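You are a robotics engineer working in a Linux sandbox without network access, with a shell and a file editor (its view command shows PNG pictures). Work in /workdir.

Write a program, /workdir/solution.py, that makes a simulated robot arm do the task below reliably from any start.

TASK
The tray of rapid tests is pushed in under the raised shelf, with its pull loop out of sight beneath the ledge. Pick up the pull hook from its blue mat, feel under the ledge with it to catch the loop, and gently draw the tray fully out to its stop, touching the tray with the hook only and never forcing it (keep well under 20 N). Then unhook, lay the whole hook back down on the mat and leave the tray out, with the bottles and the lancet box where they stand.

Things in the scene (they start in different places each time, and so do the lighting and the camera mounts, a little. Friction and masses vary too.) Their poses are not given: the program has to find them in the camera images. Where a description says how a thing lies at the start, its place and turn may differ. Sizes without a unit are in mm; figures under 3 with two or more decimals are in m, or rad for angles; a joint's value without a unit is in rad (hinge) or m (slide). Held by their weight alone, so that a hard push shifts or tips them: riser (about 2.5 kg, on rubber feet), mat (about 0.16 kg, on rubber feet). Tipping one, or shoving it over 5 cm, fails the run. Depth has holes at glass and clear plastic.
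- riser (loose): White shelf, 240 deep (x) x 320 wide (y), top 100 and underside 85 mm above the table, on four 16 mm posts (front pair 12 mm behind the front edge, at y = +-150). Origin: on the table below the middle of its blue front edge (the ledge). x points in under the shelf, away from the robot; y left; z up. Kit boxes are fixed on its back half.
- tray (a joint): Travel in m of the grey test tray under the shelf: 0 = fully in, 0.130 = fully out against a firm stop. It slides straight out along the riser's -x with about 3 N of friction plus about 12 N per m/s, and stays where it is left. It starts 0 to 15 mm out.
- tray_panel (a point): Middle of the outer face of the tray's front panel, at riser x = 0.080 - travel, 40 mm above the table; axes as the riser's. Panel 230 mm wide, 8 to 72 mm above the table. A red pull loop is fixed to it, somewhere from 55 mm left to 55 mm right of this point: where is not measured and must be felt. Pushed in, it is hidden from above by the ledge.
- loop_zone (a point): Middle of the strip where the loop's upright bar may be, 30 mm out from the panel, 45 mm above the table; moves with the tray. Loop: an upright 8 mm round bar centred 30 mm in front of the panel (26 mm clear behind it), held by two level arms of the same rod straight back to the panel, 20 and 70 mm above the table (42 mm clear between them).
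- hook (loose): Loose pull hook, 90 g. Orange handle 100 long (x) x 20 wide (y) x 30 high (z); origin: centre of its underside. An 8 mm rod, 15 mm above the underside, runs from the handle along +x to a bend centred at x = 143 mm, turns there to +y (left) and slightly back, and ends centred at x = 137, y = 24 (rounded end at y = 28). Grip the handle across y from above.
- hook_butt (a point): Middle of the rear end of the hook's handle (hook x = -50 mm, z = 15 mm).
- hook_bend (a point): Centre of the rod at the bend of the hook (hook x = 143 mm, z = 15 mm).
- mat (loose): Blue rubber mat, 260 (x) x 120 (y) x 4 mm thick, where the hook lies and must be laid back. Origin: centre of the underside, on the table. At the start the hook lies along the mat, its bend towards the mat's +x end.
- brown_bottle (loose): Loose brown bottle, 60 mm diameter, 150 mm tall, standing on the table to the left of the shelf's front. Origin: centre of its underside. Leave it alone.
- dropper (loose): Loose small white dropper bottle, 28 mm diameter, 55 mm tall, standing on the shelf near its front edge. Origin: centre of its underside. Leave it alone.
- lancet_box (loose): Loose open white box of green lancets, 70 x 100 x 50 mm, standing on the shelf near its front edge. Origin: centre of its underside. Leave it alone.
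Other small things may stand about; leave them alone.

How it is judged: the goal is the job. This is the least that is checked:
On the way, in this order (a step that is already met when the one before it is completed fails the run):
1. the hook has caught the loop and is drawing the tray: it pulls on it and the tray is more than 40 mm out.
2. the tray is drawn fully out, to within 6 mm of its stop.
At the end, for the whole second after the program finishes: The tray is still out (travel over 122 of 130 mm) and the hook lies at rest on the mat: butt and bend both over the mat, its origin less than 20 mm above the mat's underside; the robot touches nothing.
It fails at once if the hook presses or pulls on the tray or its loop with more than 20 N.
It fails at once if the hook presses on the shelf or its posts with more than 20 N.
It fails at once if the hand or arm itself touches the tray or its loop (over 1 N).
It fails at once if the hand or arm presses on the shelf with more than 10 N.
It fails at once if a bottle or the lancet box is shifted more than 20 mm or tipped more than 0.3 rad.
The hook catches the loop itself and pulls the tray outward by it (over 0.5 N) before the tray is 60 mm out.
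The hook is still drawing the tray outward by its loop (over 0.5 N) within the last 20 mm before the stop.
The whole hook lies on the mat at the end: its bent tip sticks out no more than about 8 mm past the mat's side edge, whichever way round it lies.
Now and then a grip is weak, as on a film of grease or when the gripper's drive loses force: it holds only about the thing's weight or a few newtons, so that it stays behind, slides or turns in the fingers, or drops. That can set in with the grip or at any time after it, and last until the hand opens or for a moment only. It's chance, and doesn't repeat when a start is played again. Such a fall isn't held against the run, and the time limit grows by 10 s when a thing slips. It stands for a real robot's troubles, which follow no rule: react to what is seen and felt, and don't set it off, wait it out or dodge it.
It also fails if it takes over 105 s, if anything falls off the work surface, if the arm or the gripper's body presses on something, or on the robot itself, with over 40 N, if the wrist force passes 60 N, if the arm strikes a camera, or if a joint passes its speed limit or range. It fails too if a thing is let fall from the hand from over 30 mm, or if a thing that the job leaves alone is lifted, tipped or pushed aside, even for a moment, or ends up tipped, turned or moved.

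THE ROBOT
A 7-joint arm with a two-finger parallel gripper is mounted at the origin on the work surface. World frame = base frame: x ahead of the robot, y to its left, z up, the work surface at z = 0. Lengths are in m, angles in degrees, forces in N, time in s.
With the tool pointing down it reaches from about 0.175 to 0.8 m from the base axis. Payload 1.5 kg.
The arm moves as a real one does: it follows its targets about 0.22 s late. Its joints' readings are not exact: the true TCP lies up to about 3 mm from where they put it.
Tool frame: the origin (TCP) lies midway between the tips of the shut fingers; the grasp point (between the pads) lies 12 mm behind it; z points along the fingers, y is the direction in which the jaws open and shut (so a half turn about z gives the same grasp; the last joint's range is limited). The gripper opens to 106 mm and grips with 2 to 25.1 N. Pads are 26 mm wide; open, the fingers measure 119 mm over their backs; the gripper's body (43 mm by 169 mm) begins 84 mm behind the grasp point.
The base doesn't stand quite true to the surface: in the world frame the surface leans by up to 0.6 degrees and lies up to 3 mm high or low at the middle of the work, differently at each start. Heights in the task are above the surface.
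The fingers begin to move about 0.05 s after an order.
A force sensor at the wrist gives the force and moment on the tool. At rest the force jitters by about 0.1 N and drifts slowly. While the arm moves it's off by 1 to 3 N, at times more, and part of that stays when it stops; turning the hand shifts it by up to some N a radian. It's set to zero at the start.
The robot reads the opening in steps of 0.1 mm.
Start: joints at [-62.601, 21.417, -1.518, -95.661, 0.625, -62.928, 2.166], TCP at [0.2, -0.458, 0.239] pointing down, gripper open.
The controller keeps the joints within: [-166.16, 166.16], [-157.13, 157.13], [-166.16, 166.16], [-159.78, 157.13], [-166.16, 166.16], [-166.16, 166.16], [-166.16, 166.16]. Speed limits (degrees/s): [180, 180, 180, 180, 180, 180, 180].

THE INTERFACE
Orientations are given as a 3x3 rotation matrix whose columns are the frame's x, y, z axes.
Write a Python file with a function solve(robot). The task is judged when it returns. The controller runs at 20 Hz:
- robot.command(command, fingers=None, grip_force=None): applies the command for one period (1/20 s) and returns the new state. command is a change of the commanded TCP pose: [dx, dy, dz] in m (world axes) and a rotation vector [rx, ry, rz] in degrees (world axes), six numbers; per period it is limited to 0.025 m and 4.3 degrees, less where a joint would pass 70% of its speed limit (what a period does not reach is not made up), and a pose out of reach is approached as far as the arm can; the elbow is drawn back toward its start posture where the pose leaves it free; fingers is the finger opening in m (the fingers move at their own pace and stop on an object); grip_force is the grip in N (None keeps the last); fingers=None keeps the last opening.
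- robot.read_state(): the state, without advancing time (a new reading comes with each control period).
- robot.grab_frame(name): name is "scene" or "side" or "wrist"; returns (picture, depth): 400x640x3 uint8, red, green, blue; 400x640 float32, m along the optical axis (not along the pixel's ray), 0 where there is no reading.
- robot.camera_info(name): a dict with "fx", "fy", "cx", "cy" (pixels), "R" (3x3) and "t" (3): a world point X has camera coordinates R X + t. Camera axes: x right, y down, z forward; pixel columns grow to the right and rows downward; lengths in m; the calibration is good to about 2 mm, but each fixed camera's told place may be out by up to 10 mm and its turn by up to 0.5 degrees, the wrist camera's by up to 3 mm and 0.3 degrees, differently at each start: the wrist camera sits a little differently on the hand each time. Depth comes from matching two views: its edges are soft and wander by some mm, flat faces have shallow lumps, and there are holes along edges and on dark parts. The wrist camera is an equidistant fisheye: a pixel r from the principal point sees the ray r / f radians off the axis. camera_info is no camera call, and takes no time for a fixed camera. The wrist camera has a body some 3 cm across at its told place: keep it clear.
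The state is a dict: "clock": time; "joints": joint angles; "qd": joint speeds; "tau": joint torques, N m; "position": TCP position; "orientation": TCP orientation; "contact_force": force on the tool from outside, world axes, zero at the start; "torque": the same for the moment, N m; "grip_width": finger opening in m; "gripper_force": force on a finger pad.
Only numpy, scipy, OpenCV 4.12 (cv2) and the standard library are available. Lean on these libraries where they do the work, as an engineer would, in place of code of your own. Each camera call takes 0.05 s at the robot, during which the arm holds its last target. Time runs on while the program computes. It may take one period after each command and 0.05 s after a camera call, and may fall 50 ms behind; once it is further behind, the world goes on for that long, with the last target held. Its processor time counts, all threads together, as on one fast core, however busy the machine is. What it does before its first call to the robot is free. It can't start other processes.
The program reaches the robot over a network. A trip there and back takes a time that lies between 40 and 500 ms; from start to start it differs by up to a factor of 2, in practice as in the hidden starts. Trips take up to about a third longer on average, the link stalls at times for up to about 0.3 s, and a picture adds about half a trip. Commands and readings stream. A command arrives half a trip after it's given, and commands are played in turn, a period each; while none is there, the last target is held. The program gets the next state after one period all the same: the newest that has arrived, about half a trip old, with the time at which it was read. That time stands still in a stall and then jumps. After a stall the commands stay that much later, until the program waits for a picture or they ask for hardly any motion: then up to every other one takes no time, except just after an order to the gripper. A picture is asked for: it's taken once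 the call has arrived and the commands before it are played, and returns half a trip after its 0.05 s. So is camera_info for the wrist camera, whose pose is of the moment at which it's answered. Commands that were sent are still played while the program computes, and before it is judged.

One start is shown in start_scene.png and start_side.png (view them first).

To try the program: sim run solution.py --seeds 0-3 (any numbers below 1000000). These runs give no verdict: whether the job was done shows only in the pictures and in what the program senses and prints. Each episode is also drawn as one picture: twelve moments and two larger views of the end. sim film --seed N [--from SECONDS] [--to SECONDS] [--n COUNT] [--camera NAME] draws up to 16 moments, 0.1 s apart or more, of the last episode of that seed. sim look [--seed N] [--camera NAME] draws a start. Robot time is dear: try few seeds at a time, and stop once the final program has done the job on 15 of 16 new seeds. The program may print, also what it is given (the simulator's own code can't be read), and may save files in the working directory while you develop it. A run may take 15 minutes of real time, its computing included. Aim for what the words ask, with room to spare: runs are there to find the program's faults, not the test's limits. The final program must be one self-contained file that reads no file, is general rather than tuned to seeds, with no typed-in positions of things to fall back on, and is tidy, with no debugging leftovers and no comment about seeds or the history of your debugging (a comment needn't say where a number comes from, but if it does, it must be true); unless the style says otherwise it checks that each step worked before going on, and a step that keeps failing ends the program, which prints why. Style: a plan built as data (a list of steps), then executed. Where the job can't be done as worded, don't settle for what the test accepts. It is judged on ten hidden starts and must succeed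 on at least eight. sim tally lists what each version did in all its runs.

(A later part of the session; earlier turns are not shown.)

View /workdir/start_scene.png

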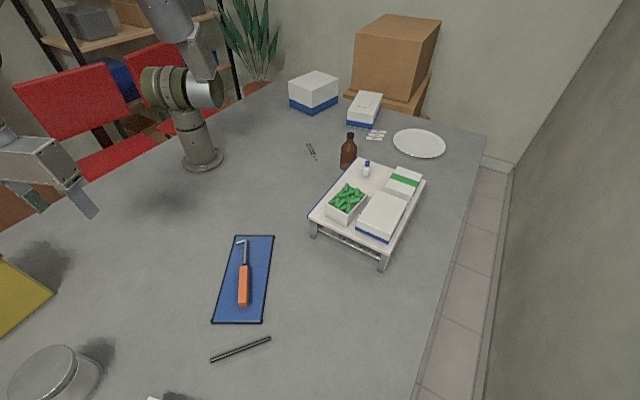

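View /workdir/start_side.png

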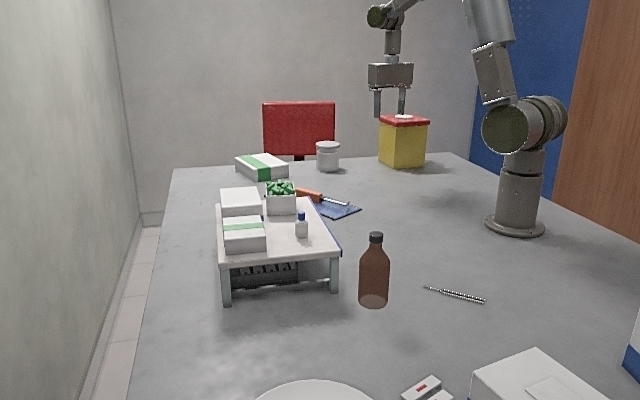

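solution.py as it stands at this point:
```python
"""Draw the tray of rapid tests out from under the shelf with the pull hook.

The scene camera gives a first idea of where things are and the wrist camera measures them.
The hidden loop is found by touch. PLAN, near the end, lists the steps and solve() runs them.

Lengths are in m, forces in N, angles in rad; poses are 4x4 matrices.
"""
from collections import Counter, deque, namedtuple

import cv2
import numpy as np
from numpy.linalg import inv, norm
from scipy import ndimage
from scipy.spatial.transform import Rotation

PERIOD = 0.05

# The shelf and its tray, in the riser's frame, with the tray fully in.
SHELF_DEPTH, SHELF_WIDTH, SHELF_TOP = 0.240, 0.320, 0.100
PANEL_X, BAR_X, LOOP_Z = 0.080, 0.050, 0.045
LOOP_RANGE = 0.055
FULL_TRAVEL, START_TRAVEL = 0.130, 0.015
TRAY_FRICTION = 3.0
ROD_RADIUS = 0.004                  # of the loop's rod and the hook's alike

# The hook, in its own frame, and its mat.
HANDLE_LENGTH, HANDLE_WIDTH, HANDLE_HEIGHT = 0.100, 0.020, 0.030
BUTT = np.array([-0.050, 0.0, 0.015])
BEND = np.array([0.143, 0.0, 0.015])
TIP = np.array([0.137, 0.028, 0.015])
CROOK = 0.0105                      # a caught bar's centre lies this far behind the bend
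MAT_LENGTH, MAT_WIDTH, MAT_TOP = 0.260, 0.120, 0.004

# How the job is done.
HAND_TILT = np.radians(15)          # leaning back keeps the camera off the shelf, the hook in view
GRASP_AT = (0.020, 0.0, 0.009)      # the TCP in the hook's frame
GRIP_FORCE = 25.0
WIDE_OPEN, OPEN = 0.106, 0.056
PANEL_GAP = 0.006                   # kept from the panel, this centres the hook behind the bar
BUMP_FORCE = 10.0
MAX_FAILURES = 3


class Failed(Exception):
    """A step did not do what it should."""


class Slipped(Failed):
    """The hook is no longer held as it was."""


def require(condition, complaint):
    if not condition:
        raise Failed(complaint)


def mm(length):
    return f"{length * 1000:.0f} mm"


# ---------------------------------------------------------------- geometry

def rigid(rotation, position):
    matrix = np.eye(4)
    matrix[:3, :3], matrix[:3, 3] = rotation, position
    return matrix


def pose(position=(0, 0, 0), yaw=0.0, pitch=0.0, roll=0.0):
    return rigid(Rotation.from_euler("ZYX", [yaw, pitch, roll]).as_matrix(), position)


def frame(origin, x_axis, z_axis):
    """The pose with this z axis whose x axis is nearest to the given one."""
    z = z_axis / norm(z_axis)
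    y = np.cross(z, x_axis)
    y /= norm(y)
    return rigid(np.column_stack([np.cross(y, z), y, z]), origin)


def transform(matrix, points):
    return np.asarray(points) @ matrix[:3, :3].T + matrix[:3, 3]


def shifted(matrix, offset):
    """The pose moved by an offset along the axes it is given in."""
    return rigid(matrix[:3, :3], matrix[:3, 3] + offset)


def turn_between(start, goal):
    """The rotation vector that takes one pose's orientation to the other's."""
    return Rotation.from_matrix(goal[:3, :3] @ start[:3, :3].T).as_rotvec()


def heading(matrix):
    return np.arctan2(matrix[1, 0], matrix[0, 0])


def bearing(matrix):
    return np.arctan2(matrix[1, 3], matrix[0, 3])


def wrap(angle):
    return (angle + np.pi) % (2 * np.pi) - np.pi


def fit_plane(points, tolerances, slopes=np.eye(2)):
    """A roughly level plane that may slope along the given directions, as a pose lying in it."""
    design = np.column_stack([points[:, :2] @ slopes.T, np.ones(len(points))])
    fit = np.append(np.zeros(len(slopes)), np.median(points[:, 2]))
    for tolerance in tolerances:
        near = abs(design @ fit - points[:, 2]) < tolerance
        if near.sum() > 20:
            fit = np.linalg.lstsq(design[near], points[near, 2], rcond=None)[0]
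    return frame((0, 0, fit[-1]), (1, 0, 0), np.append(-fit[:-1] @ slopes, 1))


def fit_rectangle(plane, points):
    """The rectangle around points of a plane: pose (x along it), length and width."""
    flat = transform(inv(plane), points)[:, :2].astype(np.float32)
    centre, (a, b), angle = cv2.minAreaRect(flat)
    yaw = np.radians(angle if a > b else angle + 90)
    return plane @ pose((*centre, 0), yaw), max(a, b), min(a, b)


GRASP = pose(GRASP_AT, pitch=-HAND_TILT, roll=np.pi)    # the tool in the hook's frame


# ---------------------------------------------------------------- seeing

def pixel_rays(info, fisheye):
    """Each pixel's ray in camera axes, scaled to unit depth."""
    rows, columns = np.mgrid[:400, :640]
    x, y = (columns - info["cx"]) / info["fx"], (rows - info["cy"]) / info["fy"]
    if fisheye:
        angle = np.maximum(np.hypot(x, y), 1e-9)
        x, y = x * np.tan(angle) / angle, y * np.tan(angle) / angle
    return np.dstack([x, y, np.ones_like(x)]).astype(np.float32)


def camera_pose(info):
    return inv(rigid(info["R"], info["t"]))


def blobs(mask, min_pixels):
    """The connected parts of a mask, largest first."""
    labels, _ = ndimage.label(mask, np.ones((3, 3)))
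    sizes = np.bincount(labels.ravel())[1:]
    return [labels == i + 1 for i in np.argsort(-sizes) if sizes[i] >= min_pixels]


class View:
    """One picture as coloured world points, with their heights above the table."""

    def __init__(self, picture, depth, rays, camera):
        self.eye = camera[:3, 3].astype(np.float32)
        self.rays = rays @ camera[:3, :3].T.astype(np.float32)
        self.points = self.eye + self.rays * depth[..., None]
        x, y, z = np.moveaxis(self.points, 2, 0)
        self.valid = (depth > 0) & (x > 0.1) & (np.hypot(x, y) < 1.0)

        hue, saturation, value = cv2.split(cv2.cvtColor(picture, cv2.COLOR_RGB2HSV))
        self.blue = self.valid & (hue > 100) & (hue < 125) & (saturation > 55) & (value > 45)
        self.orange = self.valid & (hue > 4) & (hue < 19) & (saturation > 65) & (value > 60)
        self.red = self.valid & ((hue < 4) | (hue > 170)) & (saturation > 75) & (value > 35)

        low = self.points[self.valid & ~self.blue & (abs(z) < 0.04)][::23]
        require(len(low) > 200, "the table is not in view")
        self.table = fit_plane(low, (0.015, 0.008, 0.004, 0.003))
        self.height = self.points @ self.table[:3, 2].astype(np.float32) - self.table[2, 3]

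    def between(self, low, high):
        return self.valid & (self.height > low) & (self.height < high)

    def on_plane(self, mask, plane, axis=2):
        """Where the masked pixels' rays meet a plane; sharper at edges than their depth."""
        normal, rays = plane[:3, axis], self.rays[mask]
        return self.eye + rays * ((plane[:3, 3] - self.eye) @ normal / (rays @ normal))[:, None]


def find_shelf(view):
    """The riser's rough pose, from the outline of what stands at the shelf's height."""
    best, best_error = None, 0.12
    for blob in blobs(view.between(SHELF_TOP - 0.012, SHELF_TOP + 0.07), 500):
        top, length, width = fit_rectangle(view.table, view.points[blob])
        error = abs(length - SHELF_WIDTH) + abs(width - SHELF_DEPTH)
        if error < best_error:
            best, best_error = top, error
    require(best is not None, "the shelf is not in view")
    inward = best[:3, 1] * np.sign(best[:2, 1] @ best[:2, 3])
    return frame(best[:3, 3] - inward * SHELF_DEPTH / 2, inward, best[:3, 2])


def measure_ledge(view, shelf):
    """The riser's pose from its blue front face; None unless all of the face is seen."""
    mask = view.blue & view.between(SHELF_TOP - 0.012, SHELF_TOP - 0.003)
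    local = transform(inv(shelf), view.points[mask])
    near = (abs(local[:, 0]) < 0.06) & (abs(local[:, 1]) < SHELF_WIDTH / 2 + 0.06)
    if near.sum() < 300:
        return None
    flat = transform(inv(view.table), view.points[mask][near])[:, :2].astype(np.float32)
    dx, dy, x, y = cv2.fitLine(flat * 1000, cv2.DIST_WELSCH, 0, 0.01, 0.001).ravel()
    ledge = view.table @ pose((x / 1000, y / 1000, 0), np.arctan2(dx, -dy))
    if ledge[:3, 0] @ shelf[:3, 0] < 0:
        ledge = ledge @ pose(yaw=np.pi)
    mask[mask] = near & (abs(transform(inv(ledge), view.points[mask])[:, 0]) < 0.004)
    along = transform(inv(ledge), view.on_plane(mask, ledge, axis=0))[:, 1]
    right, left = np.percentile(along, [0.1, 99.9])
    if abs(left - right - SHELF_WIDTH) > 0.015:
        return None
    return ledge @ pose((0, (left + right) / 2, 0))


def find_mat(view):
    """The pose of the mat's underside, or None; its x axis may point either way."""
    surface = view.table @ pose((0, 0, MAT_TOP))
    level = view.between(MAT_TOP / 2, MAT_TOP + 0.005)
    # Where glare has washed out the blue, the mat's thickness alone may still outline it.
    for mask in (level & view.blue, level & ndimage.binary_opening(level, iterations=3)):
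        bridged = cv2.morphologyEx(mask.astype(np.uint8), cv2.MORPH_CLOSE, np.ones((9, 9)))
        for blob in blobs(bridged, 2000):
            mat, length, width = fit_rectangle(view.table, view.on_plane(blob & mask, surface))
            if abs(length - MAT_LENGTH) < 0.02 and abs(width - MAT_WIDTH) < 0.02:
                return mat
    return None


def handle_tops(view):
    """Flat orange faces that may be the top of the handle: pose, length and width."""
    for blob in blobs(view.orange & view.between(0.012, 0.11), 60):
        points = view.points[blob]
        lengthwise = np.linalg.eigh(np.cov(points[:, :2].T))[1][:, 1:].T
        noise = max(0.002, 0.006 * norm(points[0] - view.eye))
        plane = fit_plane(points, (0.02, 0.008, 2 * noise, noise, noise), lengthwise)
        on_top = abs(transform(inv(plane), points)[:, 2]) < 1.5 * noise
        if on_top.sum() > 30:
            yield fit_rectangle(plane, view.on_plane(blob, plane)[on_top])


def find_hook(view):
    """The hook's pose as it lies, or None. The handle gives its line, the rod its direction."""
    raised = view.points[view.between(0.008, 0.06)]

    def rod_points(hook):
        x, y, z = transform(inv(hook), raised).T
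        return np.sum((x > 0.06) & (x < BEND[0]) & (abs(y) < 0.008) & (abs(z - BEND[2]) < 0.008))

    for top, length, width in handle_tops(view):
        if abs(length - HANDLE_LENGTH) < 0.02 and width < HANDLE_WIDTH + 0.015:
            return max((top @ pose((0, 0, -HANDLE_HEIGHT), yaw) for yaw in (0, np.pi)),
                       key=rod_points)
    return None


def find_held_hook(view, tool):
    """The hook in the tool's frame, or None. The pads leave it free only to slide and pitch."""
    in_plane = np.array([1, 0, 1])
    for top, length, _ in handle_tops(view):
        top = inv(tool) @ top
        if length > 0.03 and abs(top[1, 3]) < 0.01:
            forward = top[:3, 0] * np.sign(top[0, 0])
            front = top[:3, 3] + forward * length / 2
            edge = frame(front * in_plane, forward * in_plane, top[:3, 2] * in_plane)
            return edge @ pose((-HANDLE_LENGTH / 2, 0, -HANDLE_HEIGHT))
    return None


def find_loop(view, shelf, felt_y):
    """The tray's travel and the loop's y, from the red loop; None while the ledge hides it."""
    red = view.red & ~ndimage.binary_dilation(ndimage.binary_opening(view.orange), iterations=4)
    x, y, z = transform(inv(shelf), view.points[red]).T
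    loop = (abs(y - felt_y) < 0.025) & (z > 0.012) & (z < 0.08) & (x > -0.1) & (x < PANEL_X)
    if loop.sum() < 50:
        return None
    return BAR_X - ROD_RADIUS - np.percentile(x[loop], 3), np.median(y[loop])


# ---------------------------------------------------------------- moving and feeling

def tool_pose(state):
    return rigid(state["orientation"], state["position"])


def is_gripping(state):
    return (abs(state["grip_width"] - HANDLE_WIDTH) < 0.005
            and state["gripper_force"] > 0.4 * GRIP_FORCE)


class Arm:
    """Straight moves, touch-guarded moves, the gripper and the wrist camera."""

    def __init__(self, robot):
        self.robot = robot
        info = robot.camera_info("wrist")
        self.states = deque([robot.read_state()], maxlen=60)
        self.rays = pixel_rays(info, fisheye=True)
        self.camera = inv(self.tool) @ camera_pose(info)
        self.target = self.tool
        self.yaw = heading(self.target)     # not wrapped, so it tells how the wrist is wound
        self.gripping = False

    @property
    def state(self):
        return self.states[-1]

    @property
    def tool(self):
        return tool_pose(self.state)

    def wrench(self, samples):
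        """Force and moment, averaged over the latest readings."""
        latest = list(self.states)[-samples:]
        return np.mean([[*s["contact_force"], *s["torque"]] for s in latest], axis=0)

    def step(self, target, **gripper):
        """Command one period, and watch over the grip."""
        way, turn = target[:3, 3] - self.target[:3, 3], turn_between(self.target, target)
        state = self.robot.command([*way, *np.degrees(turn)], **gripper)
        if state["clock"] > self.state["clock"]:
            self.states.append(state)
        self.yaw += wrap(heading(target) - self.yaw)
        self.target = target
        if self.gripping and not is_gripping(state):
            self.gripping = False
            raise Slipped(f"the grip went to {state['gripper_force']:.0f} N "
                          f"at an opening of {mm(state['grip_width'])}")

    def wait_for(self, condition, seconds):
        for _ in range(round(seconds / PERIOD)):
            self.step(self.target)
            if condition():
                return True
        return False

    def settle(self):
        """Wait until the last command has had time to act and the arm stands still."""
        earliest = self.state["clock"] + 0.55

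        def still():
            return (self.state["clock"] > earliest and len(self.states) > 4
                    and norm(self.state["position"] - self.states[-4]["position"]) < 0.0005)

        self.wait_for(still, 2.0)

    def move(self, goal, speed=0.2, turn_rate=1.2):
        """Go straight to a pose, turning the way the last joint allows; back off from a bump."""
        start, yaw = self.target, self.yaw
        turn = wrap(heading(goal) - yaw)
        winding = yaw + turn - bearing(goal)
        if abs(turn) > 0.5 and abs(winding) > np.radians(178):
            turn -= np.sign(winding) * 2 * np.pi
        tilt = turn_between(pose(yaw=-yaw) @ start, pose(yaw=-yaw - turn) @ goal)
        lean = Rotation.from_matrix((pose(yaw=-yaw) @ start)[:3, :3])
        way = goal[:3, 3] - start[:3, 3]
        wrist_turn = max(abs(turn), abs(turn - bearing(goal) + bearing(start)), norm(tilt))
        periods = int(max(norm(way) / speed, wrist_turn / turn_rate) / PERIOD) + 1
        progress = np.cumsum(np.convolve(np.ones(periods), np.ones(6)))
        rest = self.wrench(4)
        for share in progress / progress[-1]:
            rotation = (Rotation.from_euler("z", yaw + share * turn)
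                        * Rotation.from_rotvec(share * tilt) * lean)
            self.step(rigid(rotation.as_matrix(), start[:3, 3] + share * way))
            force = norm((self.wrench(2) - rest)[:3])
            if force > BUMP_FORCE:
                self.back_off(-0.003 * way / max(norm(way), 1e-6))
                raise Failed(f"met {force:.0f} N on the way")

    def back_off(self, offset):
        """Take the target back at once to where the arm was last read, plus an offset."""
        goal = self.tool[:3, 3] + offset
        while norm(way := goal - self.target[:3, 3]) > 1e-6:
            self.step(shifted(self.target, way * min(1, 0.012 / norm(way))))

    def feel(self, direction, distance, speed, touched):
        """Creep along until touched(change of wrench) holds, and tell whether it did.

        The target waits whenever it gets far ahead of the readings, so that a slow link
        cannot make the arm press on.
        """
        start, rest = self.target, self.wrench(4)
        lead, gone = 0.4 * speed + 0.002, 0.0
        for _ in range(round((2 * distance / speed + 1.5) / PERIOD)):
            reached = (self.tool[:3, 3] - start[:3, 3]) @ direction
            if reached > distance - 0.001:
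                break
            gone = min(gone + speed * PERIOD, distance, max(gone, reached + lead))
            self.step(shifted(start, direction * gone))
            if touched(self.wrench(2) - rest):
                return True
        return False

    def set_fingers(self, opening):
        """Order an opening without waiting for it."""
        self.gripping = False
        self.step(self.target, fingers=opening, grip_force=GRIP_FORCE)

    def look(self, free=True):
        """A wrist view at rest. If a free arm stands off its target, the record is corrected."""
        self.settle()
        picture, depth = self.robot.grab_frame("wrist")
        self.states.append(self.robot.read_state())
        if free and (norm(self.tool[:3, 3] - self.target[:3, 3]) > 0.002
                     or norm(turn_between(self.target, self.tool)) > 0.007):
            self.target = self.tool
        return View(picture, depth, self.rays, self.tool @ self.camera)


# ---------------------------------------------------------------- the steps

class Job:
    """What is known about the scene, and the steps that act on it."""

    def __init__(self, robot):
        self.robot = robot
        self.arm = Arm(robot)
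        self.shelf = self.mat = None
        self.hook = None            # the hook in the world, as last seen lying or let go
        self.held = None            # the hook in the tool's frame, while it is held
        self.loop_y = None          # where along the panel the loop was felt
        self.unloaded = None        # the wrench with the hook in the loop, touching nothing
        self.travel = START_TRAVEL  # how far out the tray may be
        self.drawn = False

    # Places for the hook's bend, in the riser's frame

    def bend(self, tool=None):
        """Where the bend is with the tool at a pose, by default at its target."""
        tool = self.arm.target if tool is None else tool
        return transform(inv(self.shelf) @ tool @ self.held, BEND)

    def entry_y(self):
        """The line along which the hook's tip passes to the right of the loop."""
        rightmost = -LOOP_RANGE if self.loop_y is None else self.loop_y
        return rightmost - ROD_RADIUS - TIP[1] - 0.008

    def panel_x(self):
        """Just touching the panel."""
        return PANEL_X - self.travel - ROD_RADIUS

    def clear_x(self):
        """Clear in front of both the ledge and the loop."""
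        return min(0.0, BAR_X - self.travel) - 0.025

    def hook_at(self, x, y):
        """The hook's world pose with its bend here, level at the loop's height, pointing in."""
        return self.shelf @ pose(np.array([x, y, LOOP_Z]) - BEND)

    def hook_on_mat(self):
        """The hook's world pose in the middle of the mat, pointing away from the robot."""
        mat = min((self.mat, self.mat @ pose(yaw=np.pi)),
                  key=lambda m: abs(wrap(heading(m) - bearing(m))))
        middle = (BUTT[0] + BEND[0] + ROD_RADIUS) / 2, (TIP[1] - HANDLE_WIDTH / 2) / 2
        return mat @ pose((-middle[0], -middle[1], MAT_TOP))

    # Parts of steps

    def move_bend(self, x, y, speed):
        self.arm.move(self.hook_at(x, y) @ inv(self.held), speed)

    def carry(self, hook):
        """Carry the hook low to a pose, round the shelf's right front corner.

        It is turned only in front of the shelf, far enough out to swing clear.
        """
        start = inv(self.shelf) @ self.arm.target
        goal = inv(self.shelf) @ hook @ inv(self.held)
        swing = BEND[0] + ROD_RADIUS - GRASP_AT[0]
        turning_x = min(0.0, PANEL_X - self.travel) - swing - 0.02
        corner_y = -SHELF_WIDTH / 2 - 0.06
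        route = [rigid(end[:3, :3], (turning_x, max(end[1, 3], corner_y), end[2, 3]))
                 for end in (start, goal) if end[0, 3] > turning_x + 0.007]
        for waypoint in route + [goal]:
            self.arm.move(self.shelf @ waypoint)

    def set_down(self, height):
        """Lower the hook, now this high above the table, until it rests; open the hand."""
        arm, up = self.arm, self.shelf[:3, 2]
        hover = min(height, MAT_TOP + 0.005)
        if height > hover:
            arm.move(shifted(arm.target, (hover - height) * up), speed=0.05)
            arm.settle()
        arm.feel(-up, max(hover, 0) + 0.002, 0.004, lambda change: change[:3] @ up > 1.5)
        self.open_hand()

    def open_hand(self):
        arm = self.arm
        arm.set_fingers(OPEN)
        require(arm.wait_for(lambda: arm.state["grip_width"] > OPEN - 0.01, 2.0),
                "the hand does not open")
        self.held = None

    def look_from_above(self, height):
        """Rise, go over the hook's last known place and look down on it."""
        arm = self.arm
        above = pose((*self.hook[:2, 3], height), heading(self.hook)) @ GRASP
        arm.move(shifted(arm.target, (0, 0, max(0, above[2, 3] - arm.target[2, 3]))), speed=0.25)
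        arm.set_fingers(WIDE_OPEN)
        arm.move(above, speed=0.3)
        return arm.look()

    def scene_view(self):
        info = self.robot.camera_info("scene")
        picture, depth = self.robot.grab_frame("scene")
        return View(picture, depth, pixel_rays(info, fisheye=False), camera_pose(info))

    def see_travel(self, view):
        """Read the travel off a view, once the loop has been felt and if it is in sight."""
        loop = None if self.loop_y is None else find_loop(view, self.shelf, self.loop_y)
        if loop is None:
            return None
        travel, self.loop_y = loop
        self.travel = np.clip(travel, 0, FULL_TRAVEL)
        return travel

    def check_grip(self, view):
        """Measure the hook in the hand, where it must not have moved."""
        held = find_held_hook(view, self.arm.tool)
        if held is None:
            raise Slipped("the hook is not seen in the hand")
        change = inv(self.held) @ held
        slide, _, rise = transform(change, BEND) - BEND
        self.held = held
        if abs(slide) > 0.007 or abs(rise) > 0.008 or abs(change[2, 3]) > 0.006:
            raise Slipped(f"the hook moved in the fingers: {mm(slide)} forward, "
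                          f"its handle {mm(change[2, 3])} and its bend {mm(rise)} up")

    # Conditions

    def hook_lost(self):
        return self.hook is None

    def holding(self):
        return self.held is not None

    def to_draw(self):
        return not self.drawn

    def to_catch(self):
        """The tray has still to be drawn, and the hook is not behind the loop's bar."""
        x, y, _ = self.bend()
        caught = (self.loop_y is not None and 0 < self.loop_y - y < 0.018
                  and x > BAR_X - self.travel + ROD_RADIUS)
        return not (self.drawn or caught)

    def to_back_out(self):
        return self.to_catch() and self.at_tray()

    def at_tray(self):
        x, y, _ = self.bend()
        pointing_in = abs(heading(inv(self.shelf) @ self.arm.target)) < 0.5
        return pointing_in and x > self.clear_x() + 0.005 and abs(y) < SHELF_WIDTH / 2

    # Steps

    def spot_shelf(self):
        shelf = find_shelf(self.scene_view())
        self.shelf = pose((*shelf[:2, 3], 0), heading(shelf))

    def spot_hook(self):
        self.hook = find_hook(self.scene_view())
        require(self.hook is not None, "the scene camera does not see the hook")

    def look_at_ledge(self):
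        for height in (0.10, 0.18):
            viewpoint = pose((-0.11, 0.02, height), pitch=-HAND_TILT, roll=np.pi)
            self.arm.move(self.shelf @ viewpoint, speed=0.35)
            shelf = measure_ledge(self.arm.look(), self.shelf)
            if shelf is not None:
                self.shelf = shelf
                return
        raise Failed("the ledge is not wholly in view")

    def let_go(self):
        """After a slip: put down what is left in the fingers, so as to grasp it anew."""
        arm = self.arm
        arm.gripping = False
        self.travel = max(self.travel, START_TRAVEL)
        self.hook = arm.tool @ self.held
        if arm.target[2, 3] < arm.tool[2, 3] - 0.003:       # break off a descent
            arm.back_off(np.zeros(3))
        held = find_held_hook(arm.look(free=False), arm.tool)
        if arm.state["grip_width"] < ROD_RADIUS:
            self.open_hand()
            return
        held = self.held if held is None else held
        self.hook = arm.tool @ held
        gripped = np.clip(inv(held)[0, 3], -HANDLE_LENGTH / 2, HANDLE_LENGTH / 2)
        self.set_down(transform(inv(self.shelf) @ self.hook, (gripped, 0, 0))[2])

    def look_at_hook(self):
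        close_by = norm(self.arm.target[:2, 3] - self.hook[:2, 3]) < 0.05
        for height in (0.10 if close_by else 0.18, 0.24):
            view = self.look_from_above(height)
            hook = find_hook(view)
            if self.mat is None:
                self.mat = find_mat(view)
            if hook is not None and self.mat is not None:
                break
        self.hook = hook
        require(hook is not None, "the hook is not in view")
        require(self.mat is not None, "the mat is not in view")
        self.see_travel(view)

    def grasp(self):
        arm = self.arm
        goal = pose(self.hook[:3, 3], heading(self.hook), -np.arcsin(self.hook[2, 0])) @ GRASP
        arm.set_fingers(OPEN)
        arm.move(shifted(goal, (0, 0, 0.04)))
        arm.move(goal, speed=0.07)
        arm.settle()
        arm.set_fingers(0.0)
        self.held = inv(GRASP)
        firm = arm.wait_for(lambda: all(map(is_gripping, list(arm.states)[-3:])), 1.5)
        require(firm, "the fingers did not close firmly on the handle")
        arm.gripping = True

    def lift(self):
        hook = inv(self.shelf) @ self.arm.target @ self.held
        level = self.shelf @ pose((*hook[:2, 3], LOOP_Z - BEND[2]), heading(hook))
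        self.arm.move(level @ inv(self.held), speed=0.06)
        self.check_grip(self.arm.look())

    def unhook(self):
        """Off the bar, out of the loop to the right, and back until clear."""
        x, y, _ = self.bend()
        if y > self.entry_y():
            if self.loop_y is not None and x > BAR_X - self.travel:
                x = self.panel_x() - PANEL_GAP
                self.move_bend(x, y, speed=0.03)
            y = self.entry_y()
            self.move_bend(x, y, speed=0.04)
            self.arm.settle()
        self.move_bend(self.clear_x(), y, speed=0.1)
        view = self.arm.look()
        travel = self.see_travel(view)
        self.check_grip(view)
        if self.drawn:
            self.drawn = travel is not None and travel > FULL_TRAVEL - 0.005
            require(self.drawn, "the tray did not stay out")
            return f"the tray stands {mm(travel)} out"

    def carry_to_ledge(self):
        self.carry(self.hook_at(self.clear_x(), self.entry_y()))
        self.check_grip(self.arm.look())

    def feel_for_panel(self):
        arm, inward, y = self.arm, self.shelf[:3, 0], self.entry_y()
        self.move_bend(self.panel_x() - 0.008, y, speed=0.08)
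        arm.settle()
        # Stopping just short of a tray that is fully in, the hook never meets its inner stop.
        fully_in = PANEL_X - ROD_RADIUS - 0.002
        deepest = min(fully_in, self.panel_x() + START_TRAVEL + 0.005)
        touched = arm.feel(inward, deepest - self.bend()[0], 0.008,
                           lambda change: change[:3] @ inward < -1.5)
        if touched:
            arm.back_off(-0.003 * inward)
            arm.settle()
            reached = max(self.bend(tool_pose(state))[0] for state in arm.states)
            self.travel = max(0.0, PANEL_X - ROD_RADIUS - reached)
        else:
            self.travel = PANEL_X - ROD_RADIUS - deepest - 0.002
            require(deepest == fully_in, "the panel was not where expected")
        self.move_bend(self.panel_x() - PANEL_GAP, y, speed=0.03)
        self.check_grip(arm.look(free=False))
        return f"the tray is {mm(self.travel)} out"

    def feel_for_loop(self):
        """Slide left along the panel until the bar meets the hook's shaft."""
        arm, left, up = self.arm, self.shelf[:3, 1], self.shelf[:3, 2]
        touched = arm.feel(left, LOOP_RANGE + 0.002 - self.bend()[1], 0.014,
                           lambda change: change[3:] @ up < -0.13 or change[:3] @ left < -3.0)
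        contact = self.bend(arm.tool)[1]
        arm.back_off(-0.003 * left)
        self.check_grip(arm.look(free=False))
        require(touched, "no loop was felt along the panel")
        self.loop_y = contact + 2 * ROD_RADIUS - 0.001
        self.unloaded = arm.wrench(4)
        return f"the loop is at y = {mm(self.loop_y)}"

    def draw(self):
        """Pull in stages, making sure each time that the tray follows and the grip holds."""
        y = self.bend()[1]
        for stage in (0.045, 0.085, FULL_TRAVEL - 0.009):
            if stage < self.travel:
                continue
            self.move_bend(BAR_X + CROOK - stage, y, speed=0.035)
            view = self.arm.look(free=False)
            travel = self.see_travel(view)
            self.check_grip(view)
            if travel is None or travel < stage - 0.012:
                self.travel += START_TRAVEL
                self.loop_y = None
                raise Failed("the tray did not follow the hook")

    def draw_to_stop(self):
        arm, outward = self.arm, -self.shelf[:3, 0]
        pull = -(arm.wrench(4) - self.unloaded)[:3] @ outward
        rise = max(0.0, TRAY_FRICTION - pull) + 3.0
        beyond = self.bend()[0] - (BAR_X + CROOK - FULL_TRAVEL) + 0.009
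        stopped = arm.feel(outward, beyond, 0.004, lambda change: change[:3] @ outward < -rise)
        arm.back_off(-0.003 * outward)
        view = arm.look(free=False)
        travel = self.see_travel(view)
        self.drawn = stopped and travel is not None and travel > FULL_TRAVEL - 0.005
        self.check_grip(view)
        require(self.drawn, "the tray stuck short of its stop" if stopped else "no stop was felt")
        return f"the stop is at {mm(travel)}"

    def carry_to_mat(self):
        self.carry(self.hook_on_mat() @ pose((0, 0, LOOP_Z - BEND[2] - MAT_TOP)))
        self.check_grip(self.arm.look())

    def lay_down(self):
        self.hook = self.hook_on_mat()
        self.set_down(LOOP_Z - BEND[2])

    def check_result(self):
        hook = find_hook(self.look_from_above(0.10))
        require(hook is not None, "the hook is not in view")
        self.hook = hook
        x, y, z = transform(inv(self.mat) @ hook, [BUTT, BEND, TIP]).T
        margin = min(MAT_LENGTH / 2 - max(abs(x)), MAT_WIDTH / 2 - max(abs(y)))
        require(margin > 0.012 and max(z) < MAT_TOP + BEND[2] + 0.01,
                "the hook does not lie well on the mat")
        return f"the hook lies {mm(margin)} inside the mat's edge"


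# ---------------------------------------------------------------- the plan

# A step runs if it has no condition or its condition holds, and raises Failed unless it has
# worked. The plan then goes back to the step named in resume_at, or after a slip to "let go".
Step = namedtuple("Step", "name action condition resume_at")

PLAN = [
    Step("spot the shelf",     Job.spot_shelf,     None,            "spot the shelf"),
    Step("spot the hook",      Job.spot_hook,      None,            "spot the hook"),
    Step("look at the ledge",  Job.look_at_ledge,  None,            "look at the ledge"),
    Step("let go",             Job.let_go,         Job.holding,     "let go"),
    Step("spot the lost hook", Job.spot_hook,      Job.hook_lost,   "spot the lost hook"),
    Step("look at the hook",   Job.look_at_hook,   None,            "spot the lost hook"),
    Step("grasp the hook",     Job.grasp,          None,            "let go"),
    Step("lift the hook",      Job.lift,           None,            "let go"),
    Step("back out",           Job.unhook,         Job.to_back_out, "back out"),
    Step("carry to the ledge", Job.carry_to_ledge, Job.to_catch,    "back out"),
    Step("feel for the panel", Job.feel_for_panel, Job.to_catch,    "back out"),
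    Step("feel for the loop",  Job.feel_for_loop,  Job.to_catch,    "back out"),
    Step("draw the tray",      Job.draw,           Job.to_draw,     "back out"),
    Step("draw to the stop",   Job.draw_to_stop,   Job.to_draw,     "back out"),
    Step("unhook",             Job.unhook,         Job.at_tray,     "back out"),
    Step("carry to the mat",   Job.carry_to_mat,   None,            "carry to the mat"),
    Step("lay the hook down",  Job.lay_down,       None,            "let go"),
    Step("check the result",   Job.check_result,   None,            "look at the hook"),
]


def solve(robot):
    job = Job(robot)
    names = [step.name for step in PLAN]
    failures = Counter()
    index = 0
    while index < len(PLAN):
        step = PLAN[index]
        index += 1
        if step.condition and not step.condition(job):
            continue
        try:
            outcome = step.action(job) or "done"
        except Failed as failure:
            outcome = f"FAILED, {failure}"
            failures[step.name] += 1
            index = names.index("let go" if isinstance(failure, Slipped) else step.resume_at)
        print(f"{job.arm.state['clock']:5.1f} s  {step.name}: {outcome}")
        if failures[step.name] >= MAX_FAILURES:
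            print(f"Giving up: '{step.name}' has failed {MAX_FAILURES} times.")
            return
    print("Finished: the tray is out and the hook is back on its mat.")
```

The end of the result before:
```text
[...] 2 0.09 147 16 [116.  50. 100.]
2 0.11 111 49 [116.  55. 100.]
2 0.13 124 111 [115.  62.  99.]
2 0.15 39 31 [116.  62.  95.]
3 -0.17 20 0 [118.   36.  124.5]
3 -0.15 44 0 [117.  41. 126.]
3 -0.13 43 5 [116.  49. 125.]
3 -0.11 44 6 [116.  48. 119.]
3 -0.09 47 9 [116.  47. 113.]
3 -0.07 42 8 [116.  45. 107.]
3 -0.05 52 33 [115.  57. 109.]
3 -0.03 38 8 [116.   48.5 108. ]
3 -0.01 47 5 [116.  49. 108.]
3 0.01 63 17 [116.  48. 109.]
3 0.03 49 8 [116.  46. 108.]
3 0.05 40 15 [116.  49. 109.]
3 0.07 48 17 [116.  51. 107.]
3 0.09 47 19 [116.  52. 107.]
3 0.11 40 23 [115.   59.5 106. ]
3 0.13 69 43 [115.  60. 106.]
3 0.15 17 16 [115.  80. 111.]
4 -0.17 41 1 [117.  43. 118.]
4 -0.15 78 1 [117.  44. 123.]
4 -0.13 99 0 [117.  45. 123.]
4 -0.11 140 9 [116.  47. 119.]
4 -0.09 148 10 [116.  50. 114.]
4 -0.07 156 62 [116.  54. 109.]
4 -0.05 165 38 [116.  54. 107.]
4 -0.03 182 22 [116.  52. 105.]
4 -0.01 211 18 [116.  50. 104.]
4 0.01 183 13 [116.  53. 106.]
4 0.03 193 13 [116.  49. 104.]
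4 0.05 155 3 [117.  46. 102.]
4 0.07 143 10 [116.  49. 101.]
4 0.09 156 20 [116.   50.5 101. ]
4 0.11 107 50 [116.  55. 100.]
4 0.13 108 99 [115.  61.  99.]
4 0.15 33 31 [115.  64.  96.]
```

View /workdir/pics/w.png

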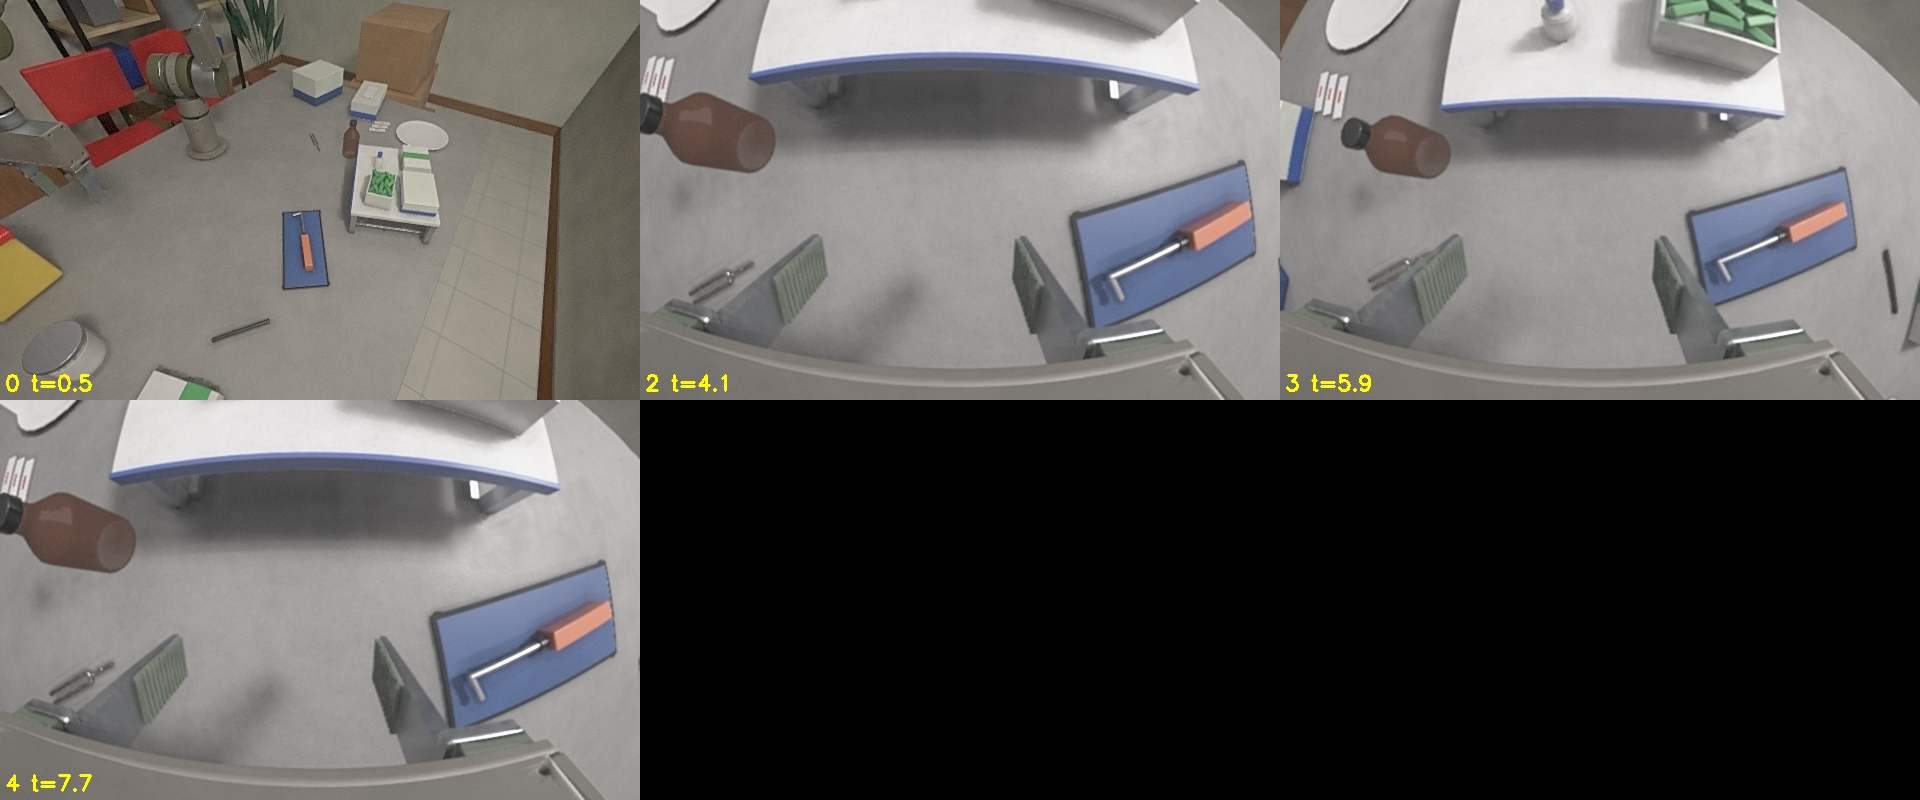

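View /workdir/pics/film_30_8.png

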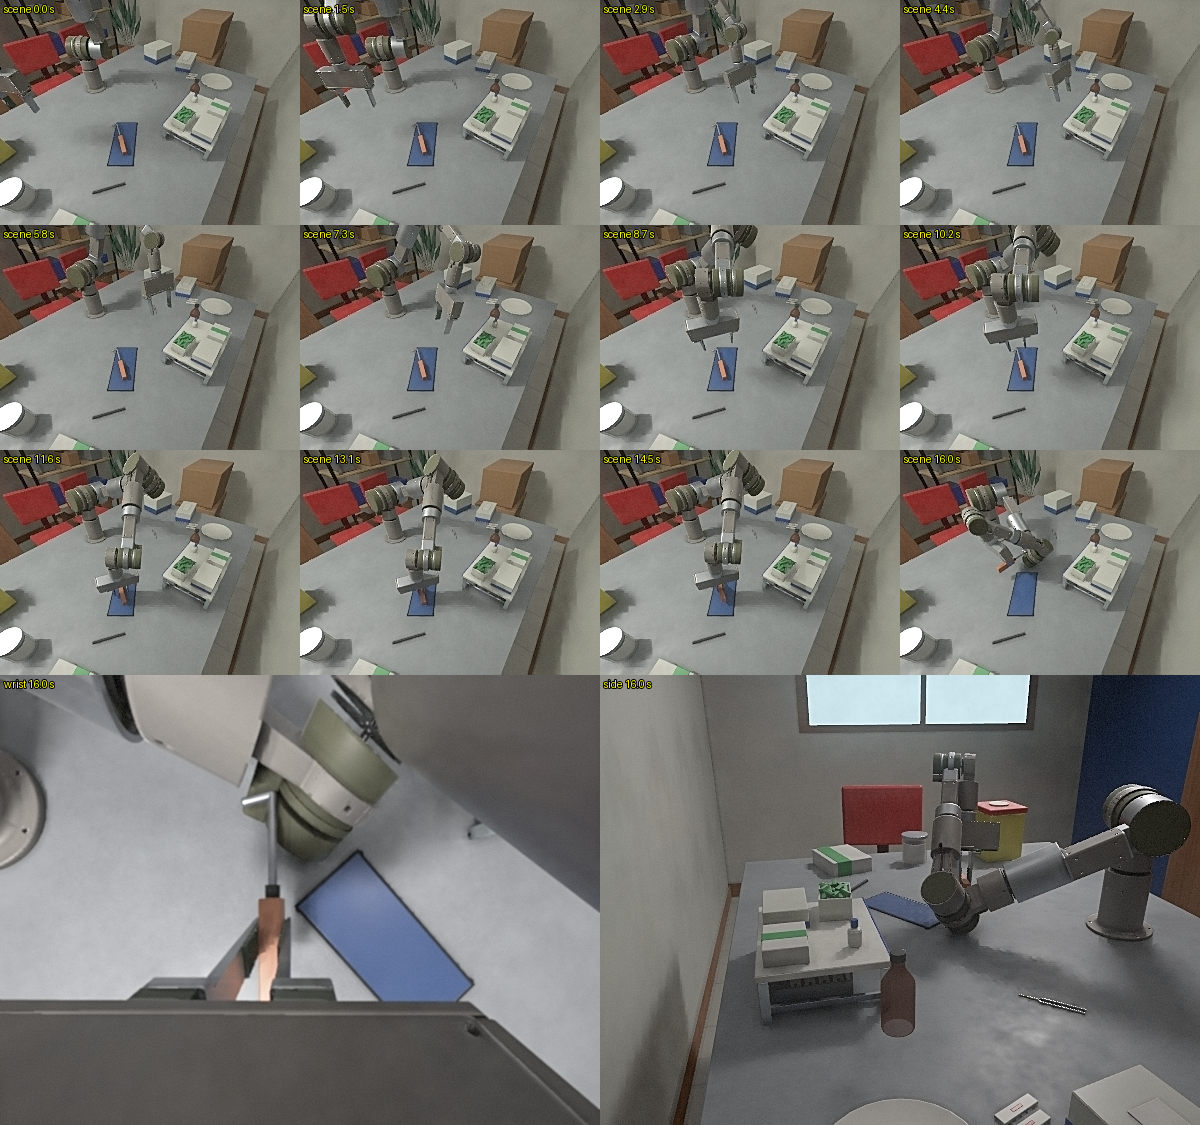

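```bash
cd /workdir; cat > t5.py <<'E'
from solution import *
import solution,pickle,sys,glob
np.set_printoptions(precision=1,suppress=True,linewidth=220)
for f in sorted(glob.glob('data/r*.pkl')):
    D=pickle.load(open(f,'rb'));S=D['shelf']
    def V(i):
        n,im,d,s=D['pics'][i];v=View(im,d,D['rays'],tool_pose(s)@D['cam']);v.hsv=cv2.cvtColor(im,cv2.COLOR_RGB2HSV);return v
    mk=lambda n:[m for m in D['marks'] if m[0]==n]
    v=V(2);c=mk('look at the ledge')[0][3];row=f[5:-4].ljust(7)
    L=transform(inv(S),v.points);m=v.between(.088,.097)&(abs(L[...,0])<.004);row+=' ledge sat %s'%np.percentile(v.hsv[m][:,1],[5,50])
    for b in (v.valid&(v.hsv[...,0]>95)&(v.hsv[...,0]<130)&(v.hsv[...,1]>25),v.valid):
        v.blue=b;r=measure_ledge(v,c);row+=' %s %.2f'%((inv(S)@r)[:2,3]*1000,np.degrees(heading(inv(S)@r))) if r is not None else ' None'
    v=V(mk('grasp the hook')[0][2]-1);M=D['mat'];L=transform(inv(M),v.points);m=(abs(L[...,0])<.12)&(abs(L[...,1])<.05)&v.between(.003,.006)
    row+=' | mat sat %s'%np.percentile(v.hsv[m][:,1],[5,50]);v.blue=v.blue&False;r=find_mat(v);row+=' geo %s'%((inv(M)@r)[:2,3]*1000 if r is not None else None)
    lo=[]
    for i in range(3,len(D['pics'])):
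        v=V(i);T=tool_pose(D['pics'][i][3])
        if D['pics'][i][3]['grip_width']<.025:
            L=transform(inv(T@inv(GRASP)),v.points);m=v.valid&(abs(L[...,1])<.006)&(abs(L[...,0])<.04)&(abs(L[...,2]-.03)<.005)
            if m.sum()>100:lo.append(np.r_[np.percentile(v.hsv[m],3,axis=0),np.percentile(v.hsv[m],97,axis=0)[0]])
    row+=' | orange min %s hmax %.0f'%(np.min(lo,0)[:3],np.max(lo,0)[3])
    v=V(mk('draw to the stop')[0][2]-1);L=transform(inv(S),v.points);m=v.valid&(L[...,0]<-.05)&(L[...,0]>-.085)&(L[...,2]>.062)&(L[...,2]<.08)&(abs(L[...,1])<.07)
    h=v.hsv[m].astype(int);h[:,0]=(h[:,0]+90)%180-90;row+=' | red %s n=%d'%(np.median(h,0),v.red.sum())
    print(row)
E
python3 t5.py
```

```text
r13705  ledge sat [80. 95.] [0. 0.] -0.00 [0.  0.1] -0.01 | mat sat [79. 91.] geo [ 0.  -0.6] | orange min [ 4.  4. 63.] hmax 158 | red [  0. 117. 163.] n=1084
r21936  ledge sat [ 83. 111.] [0.  0.5] 0.01 [0.  0.5] 0.01 | mat sat [75. 94.] geo [ 0.1 -0.1] | orange min [ 6.  11.  56.7] hmax 45 | red [  0. 116. 146.] n=991
r30332  ledge sat [43. 50.] [-0.1 -2.4] -0.05 [-0.1 -2.5] -0.04 | mat sat [53. 84.] geo [-0.7 -0.3] | orange min [ 7. 96. 85.] hmax 10 | red [  0.  96. 128.] n=736
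r36518  ledge sat [100. 119.] [0. 0.] -0.00 [0. 0.] -0.00 | mat sat [90. 97.] geo [0.  0.3] | orange min [  7. 110.  55.] hmax 9 | red [  0. 119. 134.] n=1169
r36838  ledge sat [72. 87.] [-0. -0.] 0.00 [0.  0.1] 0.00 | mat sat [75. 83.] geo [-5.9 -0. ] | orange min [ 2.  7. 53.] hmax 176 | red [ -1. 101. 149.] n=912
r39999  ledge sat [78. 97.] [0.  0.7] -0.00 [0. 1.] 0.01 | mat sat [69. 85.] geo [ 0.  -0.5] | orange min [ 6.  6. 66.] hmax 120 | red [  0. 124. 131.] n=1199
r4124   ledge sat [60. 96.] [-0.   1.2] 0.00 [0.  1.5] 0.00 | mat sat [67. 92.] geo [0.1 0.4] | orange min [  8. 103.  62.] hmax 10 | red [  0. 101. 106.] n=629
r62844  ledge sat [57. 66.] [0.  0.9] -0.01 [0. 1.] 0.01 | mat sat [73. 85.] geo [ 0.9 -0. ] | orange min [ 8. 98. 63.] hmax 10 | red [  0. 103. 130.] n=946
r78373  ledge sat [76. 88.] [ 0. -0.] 0.00 [0.  0.1] -0.01 | mat sat [57. 89.] geo [ 0.6 -0.8] | orange min [  9. 108.  55.] hmax 10 | red [  0. 121. 159.] n=1222
r96072  ledge sat [83. 98.] [-0. -0.] 0.00 [ 0. -0.] 0.00 | mat sat [76. 86.] geo [-0.1 -0.3] | orange min [  5.  56. 117.] hmax 11 | red [  0. 112. 140.] n=1094
```

```bash
cd /workdir; python3 - <<'E'
s=open('solution.py').read()
def rep(a,b,n=1):
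    global s
    assert s.count(a)==n,(a,s.count(a))
    s=s.replace(a,b)
rep("mask = view.blue & view.between(SHELF_TOP - 0.012, SHELF_TOP - 0.003)","mask = view.between(SHELF_TOP - 0.012, SHELF_TOP - 0.003)")
rep("pose from its blue front face; None","pose from the shelf's front face; None")
rep("(saturation > 65) & (value > 60)","(saturation > 60) & (value > 35)")
rep("(saturation > 75) & (value > 35)","(saturation > 60) & (value > 35)")
rep('''        if abs(turn) > 0.5 and abs(winding) > np.radians(178):
''','''        if abs(turn) > 0.5 and not MAX_WINDING - 2 * np.pi <= winding <= MAX_WINDING:
''')
rep('''BUMP_FORCE = 10.0
''','''MAX_WINDING = np.radians(190)       # the hand's leftward turn from pointing away from the base
BUMP_FORCE = 10.0
''')
rep('''        self.hook = find_hook(self.scene_view())
        require(self.hook is not None, "the scene camera does not see the hook")
''','''        self.hook = find_hook(self.scene_view())
        if self.hook is None:
            self.hook = find_hook(self.arm.look())
        require(self.hook is not None, "no camera sees the hook")
''')
rep('''    Step("spot the hook",      Job.spot_hook,      None,            "spot the hook"),
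''','')
rep('Step("spot the lost hook", Job','Step("spot the hook",      Job')
rep('"spot the lost hook"','"spot the hook"',2)
rep("hook_lost,  ","to_spot,    ");rep("def hook_lost","def to_spot")
open('solution.py','w').write(s)
E
grep -n -A20 '^PLAN' solution.py
sed -i 's/v=V(2);c=/v=V(mk("look at the ledge")[0][2]);c=/' t5.py
cat solution.py wrap.txt > dev.py; cat >> dev.py <<'E'
_s2=solve
def _twist(job):
    a=job.arm; want=np.radians(189 if job.robot.key==62844 else 194)
    t=wrap(want-(a.yaw-bearing(a.target)))
    hook=a.target@job.held
    global MAX_WINDING
    m=MAX_WINDING; MAX_WINDING=3.5
    a.move(hook@pose((.02,0,0))@pose(yaw=t)@pose((-.02,0,0))@inv(job.held),turn_rate=.5); a.settle()
    print('   twisted',np.degrees(a.yaw-bearing(a.target)),a.state['joints'].round())
    job.set_down(.03); a.move(shifted(a.target,(0,0,.18))); a.move(job.shelf@pose((-.11,.02,.19),pitch=-HAND_TILT,roll=np.pi),speed=.35); MAX_WINDING=m
    job.hook=None;job.mat=None
def solve(robot):
    global PLAN
    i=[s.name for s in PLAN].index('lift the hook'); j=[s.name for s in PLAN].index('spot the hook')
    PLAN=PLAN[:i+1]+[Step('twist',_twist,None,'twist')]+PLAN[j:]
    _s2(robot)
E
sim run dev.py --seeds 13 | cut -c1-250;  sim run dev.py --seeds 8 | cut -c1-250
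```

```text
737:PLAN = [
738-    Step("spot the shelf",     Job.spot_shelf,     None,            "spot the shelf"),
739-    Step("look at the ledge",  Job.look_at_ledge,  None,            "look at the ledge"),
740-    Step("let go",             Job.let_go,         Job.holding,     "let go"),
741-    Step("spot the hook",      Job.spot_hook,      Job.to_spot,     "spot the hook"),
742-    Step("look at the hook",   Job.look_at_hook,   None,            "spot the hook"),
743-    Step("grasp the hook",     Job.grasp,          None,            "let go"),
744-    Step("lift the hook",      Job.lift,           None,            "let go"),
745-    Step("back out",           Job.unhook,         Job.to_back_out, "back out"),
746-    Step("carry to the ledge", Job.carry_to_ledge, Job.to_catch,    "back out"),
747-    Step("feel for the panel", Job.feel_for_panel, Job.to_catch,    "back out"),
748-    Step("feel for the loop",  Job.feel_for_loop,  Job.to_catch,    "back out"),
749-    Step("draw the tray",      Job.draw,           Job.to_draw,     "back out"),
750-    Step("draw to the stop",   Job.draw_to_stop,   Job.to_draw,     "back out"),
751-    Step("unhook",             Job.unhook,         Job.at_tray,     "back out"),
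752-    Step("carry to the mat",   Job.carry_to_mat,   None,            "carry to the mat"),
753-    Step("lay the hook down",  Job.lay_down,       None,            "let go"),
754-    Step("check the result",   Job.check_result,   None,            "look at the hook"),
755-]
756-
757-
seed 13: ran (80.73 s, 0.07 s of it while the program computed)
  peaks (forces smoothed over 0.04 s; joint_speed as a share of its limit): {'wrist_N': 10.91, 'joint_speed': 0.51}
  printed:
      0.1 s  spot the shelf: done
      3.9 s  look at the ledge: done
      3.9 s  spot the hook: done
      8.8 s  look at the hook: done
     11.8 s  grasp the hook: done
     13.7 s  lift the hook: done
       twisted 189.04521661925583 [ -54.   46.   32.  -92.  -25.  -65. -165.]
     23.1 s  twist: done
     23.1 s  spot the hook: done
     28.1 s  look at the hook: done
     31.2 s  grasp the hook: done
     32.9 s  lift the hook: done
     37.1 s  carry to the ledge: done
     43.6 s  feel for the panel: the tray is 0 mm out
     55.0 s  feel for the loop: the loop is at y = 49 mm
     62.5 s  draw the tray: done
     66.6 s  draw to the stop: the stop is at 128 mm
     70.6 s  unhook: the tray stands 130 mm out
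     73.9 s  carry to the mat: done
     77.3 s  lay the hook down: done
     79.3 s  check the result: the hook lies 33 mm inside the mat's edge
    Finished: the tray is out and the hook is back on its mat.
    key 62844 | twist 7.3, feel for the loop 6.0, draw the tray 4.6, draw to the stop 7.7, lay the hook down 11.4 | q [ -63.    8.  -13. -136.  -31.  -82. -166.] [ 20.  49.  44. -82.  27.  -4.   6.]
seed 13 drawn, picture: /workdir/pics/film_36_13.png
1 run
seed 8: ran (74.62 s, 0.06 s of it while the program computed)
  peaks (forces smoothed over 0.04 s; joint_speed as a share of its limit): {'wrist_N': 7.59, 'joint_speed': 0.52}
  printed:
      0.1 s  spot the shelf: done
      4.0 s  look at the ledge: done
      4.0 s  spot the hook: done
      8.9 s  look at the hook: done
     11.9 s  grasp the hook: done
     13.5 s  lift the hook: done
       twisted 194.01412427440513 [ -47.   47.   38.  -93.  -30.  -67. -165.]
     23.4 s  twist: done
     23.4 s  spot the hook: done
     28.1 s  look at the hook: done
     31.2 s  grasp the hook: done
     32.8 s  lift the hook: done
     37.2 s  carry to the ledge: done
     43.7 s  feel for the panel: the tray is 10 mm out
     50.5 s  feel for the loop: the loop is at y = -14 mm
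     57.3 s  draw the tray: done
     61.1 s  draw to the stop: the stop is at 129 mm
     64.8 s  unhook: the tray stands 130 mm out
     67.7 s  carry to the mat: done
     71.3 s  lay the hook down: done
     73.2 s  check the result: the hook lies 33 mm inside the mat's edge
    Finished: the tray is out and the hook is back on its mat.
    key 31899 | twist 7.3, feel for the loop 5.5, draw the tray 5.0, draw to the stop 8.3, lay the hook down 8.2 | q [ -63.   11.  -31. -132.  -37.  -84. -165.] [ 27.  59.  53. -66.  23.  -4. 159.]
seed 8 drawn, picture: /workdir/pics/film_37_8.png
1 run
```

```bash
cd /workdir; cat solution.py wrap.txt > dev.py; cat >> dev.py <<'E'
_s2=solve
def solve(robot):
    global PLAN
    n=[0]
    def g(job):
        n[0]+=1
        if n[0]==1:
            d={96072:pose(pitch=-.3),78373:pose(pitch=.3),36838:pose((-.045,0,.012))}[job.robot.key]
            job.hook=job.hook@pose(GRASP_AT)@d@inv(pose(GRASP_AT))
        return Job.grasp(job)
    PLAN=[s._replace(action=g) if s.name=='grasp the hook' else s for s in PLAN][:7]
    _s2(robot)
E
for s in 10 12 1; do sim run dev.py --seeds $s | cut -c1-250; done
```

```text
seed 10: ran (22.62 s)
  peaks (forces smoothed over 0.04 s; joint_speed as a share of its limit): {'wrist_N': 9.12, 'joint_speed': 0.35}
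  printed:
      0.1 s  spot the shelf: done
      3.3 s  look at the ledge: done
      3.3 s  spot the hook: done
      6.9 s  look at the hook: done
      9.8 s  grasp the hook: done
     11.5 s  lift the hook: FAILED, the hook moved in the fingers: -6 mm forward, its handle 6 mm and its bend -37 mm up
     15.2 s  let go: done
     17.2 s  look at the hook: done
     19.7 s  grasp the hook: done
     21.3 s  lift the hook: done
    Finished: the tray is out and the hook is back on its mat.
    key 96072 | let go 9.1 | q [ -63.   12.  -31. -126.  -21.  -63.    2.] [ 13.  54.   5. -96.   8.   8.  52.]
seed 10 drawn, picture: /workdir/pics/film_38_10.png
1 run
seed 12: ran (28.2 s)
  peaks (forces smoothed over 0.04 s; joint_speed as a share of its limit): {'wrist_N': 8.48, 'joint_speed': 0.27}
  printed:
      0.1 s  spot the shelf: done
      3.5 s  look at the ledge: done
      3.5 s  spot the hook: done
      6.7 s  look at the hook: done
      9.7 s  grasp the hook: done
     11.3 s  lift the hook: FAILED, the hook moved in the fingers: -6 mm forward, its handle -7 mm and its bend 34 mm up
     20.8 s  let go: done
     22.6 s  look at the hook: done
     25.2 s  grasp the hook: done
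     26.8 s  lift the hook: done
    Finished: the tray is out and the hook is back on its mat.
    key 78373 | let go 8.6 | q [ -63.   12.   -8. -126.  -10.  -63.   -4.] [ -1.  46.  11. -91.   4. -15.   9.]
seed 12 drawn, picture: /workdir/pics/film_39_12.png
1 run
seed 1: ran (22.12 s)
  peaks (forces smoothed over 0.04 s; joint_speed as a share of its limit): {'wrist_N': 3.2, 'joint_speed': 0.25}
  printed:
      0.1 s  spot the shelf: done
      3.7 s  look at the ledge: done
      3.7 s  spot the hook: done
      7.4 s  look at the hook: done
     10.6 s  grasp the hook: done
     11.9 s  lift the hook: FAILED, the hook moved in the fingers: 40 mm forward, its handle -16 mm and its bend -26 mm up
     14.7 s  let go: done
     16.7 s  look at the hook: done
     19.2 s  grasp the hook: done
     20.8 s  lift the hook: done
    Finished: the tray is out and the hook is back on its mat.
    key 36838 |  | q [ -63.    7.  -16. -130.  -26.  -63.    2.] [ 24.  44.  10. -96.   1. -16.  50.]
seed 1 drawn, picture: /workdir/pics/film_40_1.png
1 run
```

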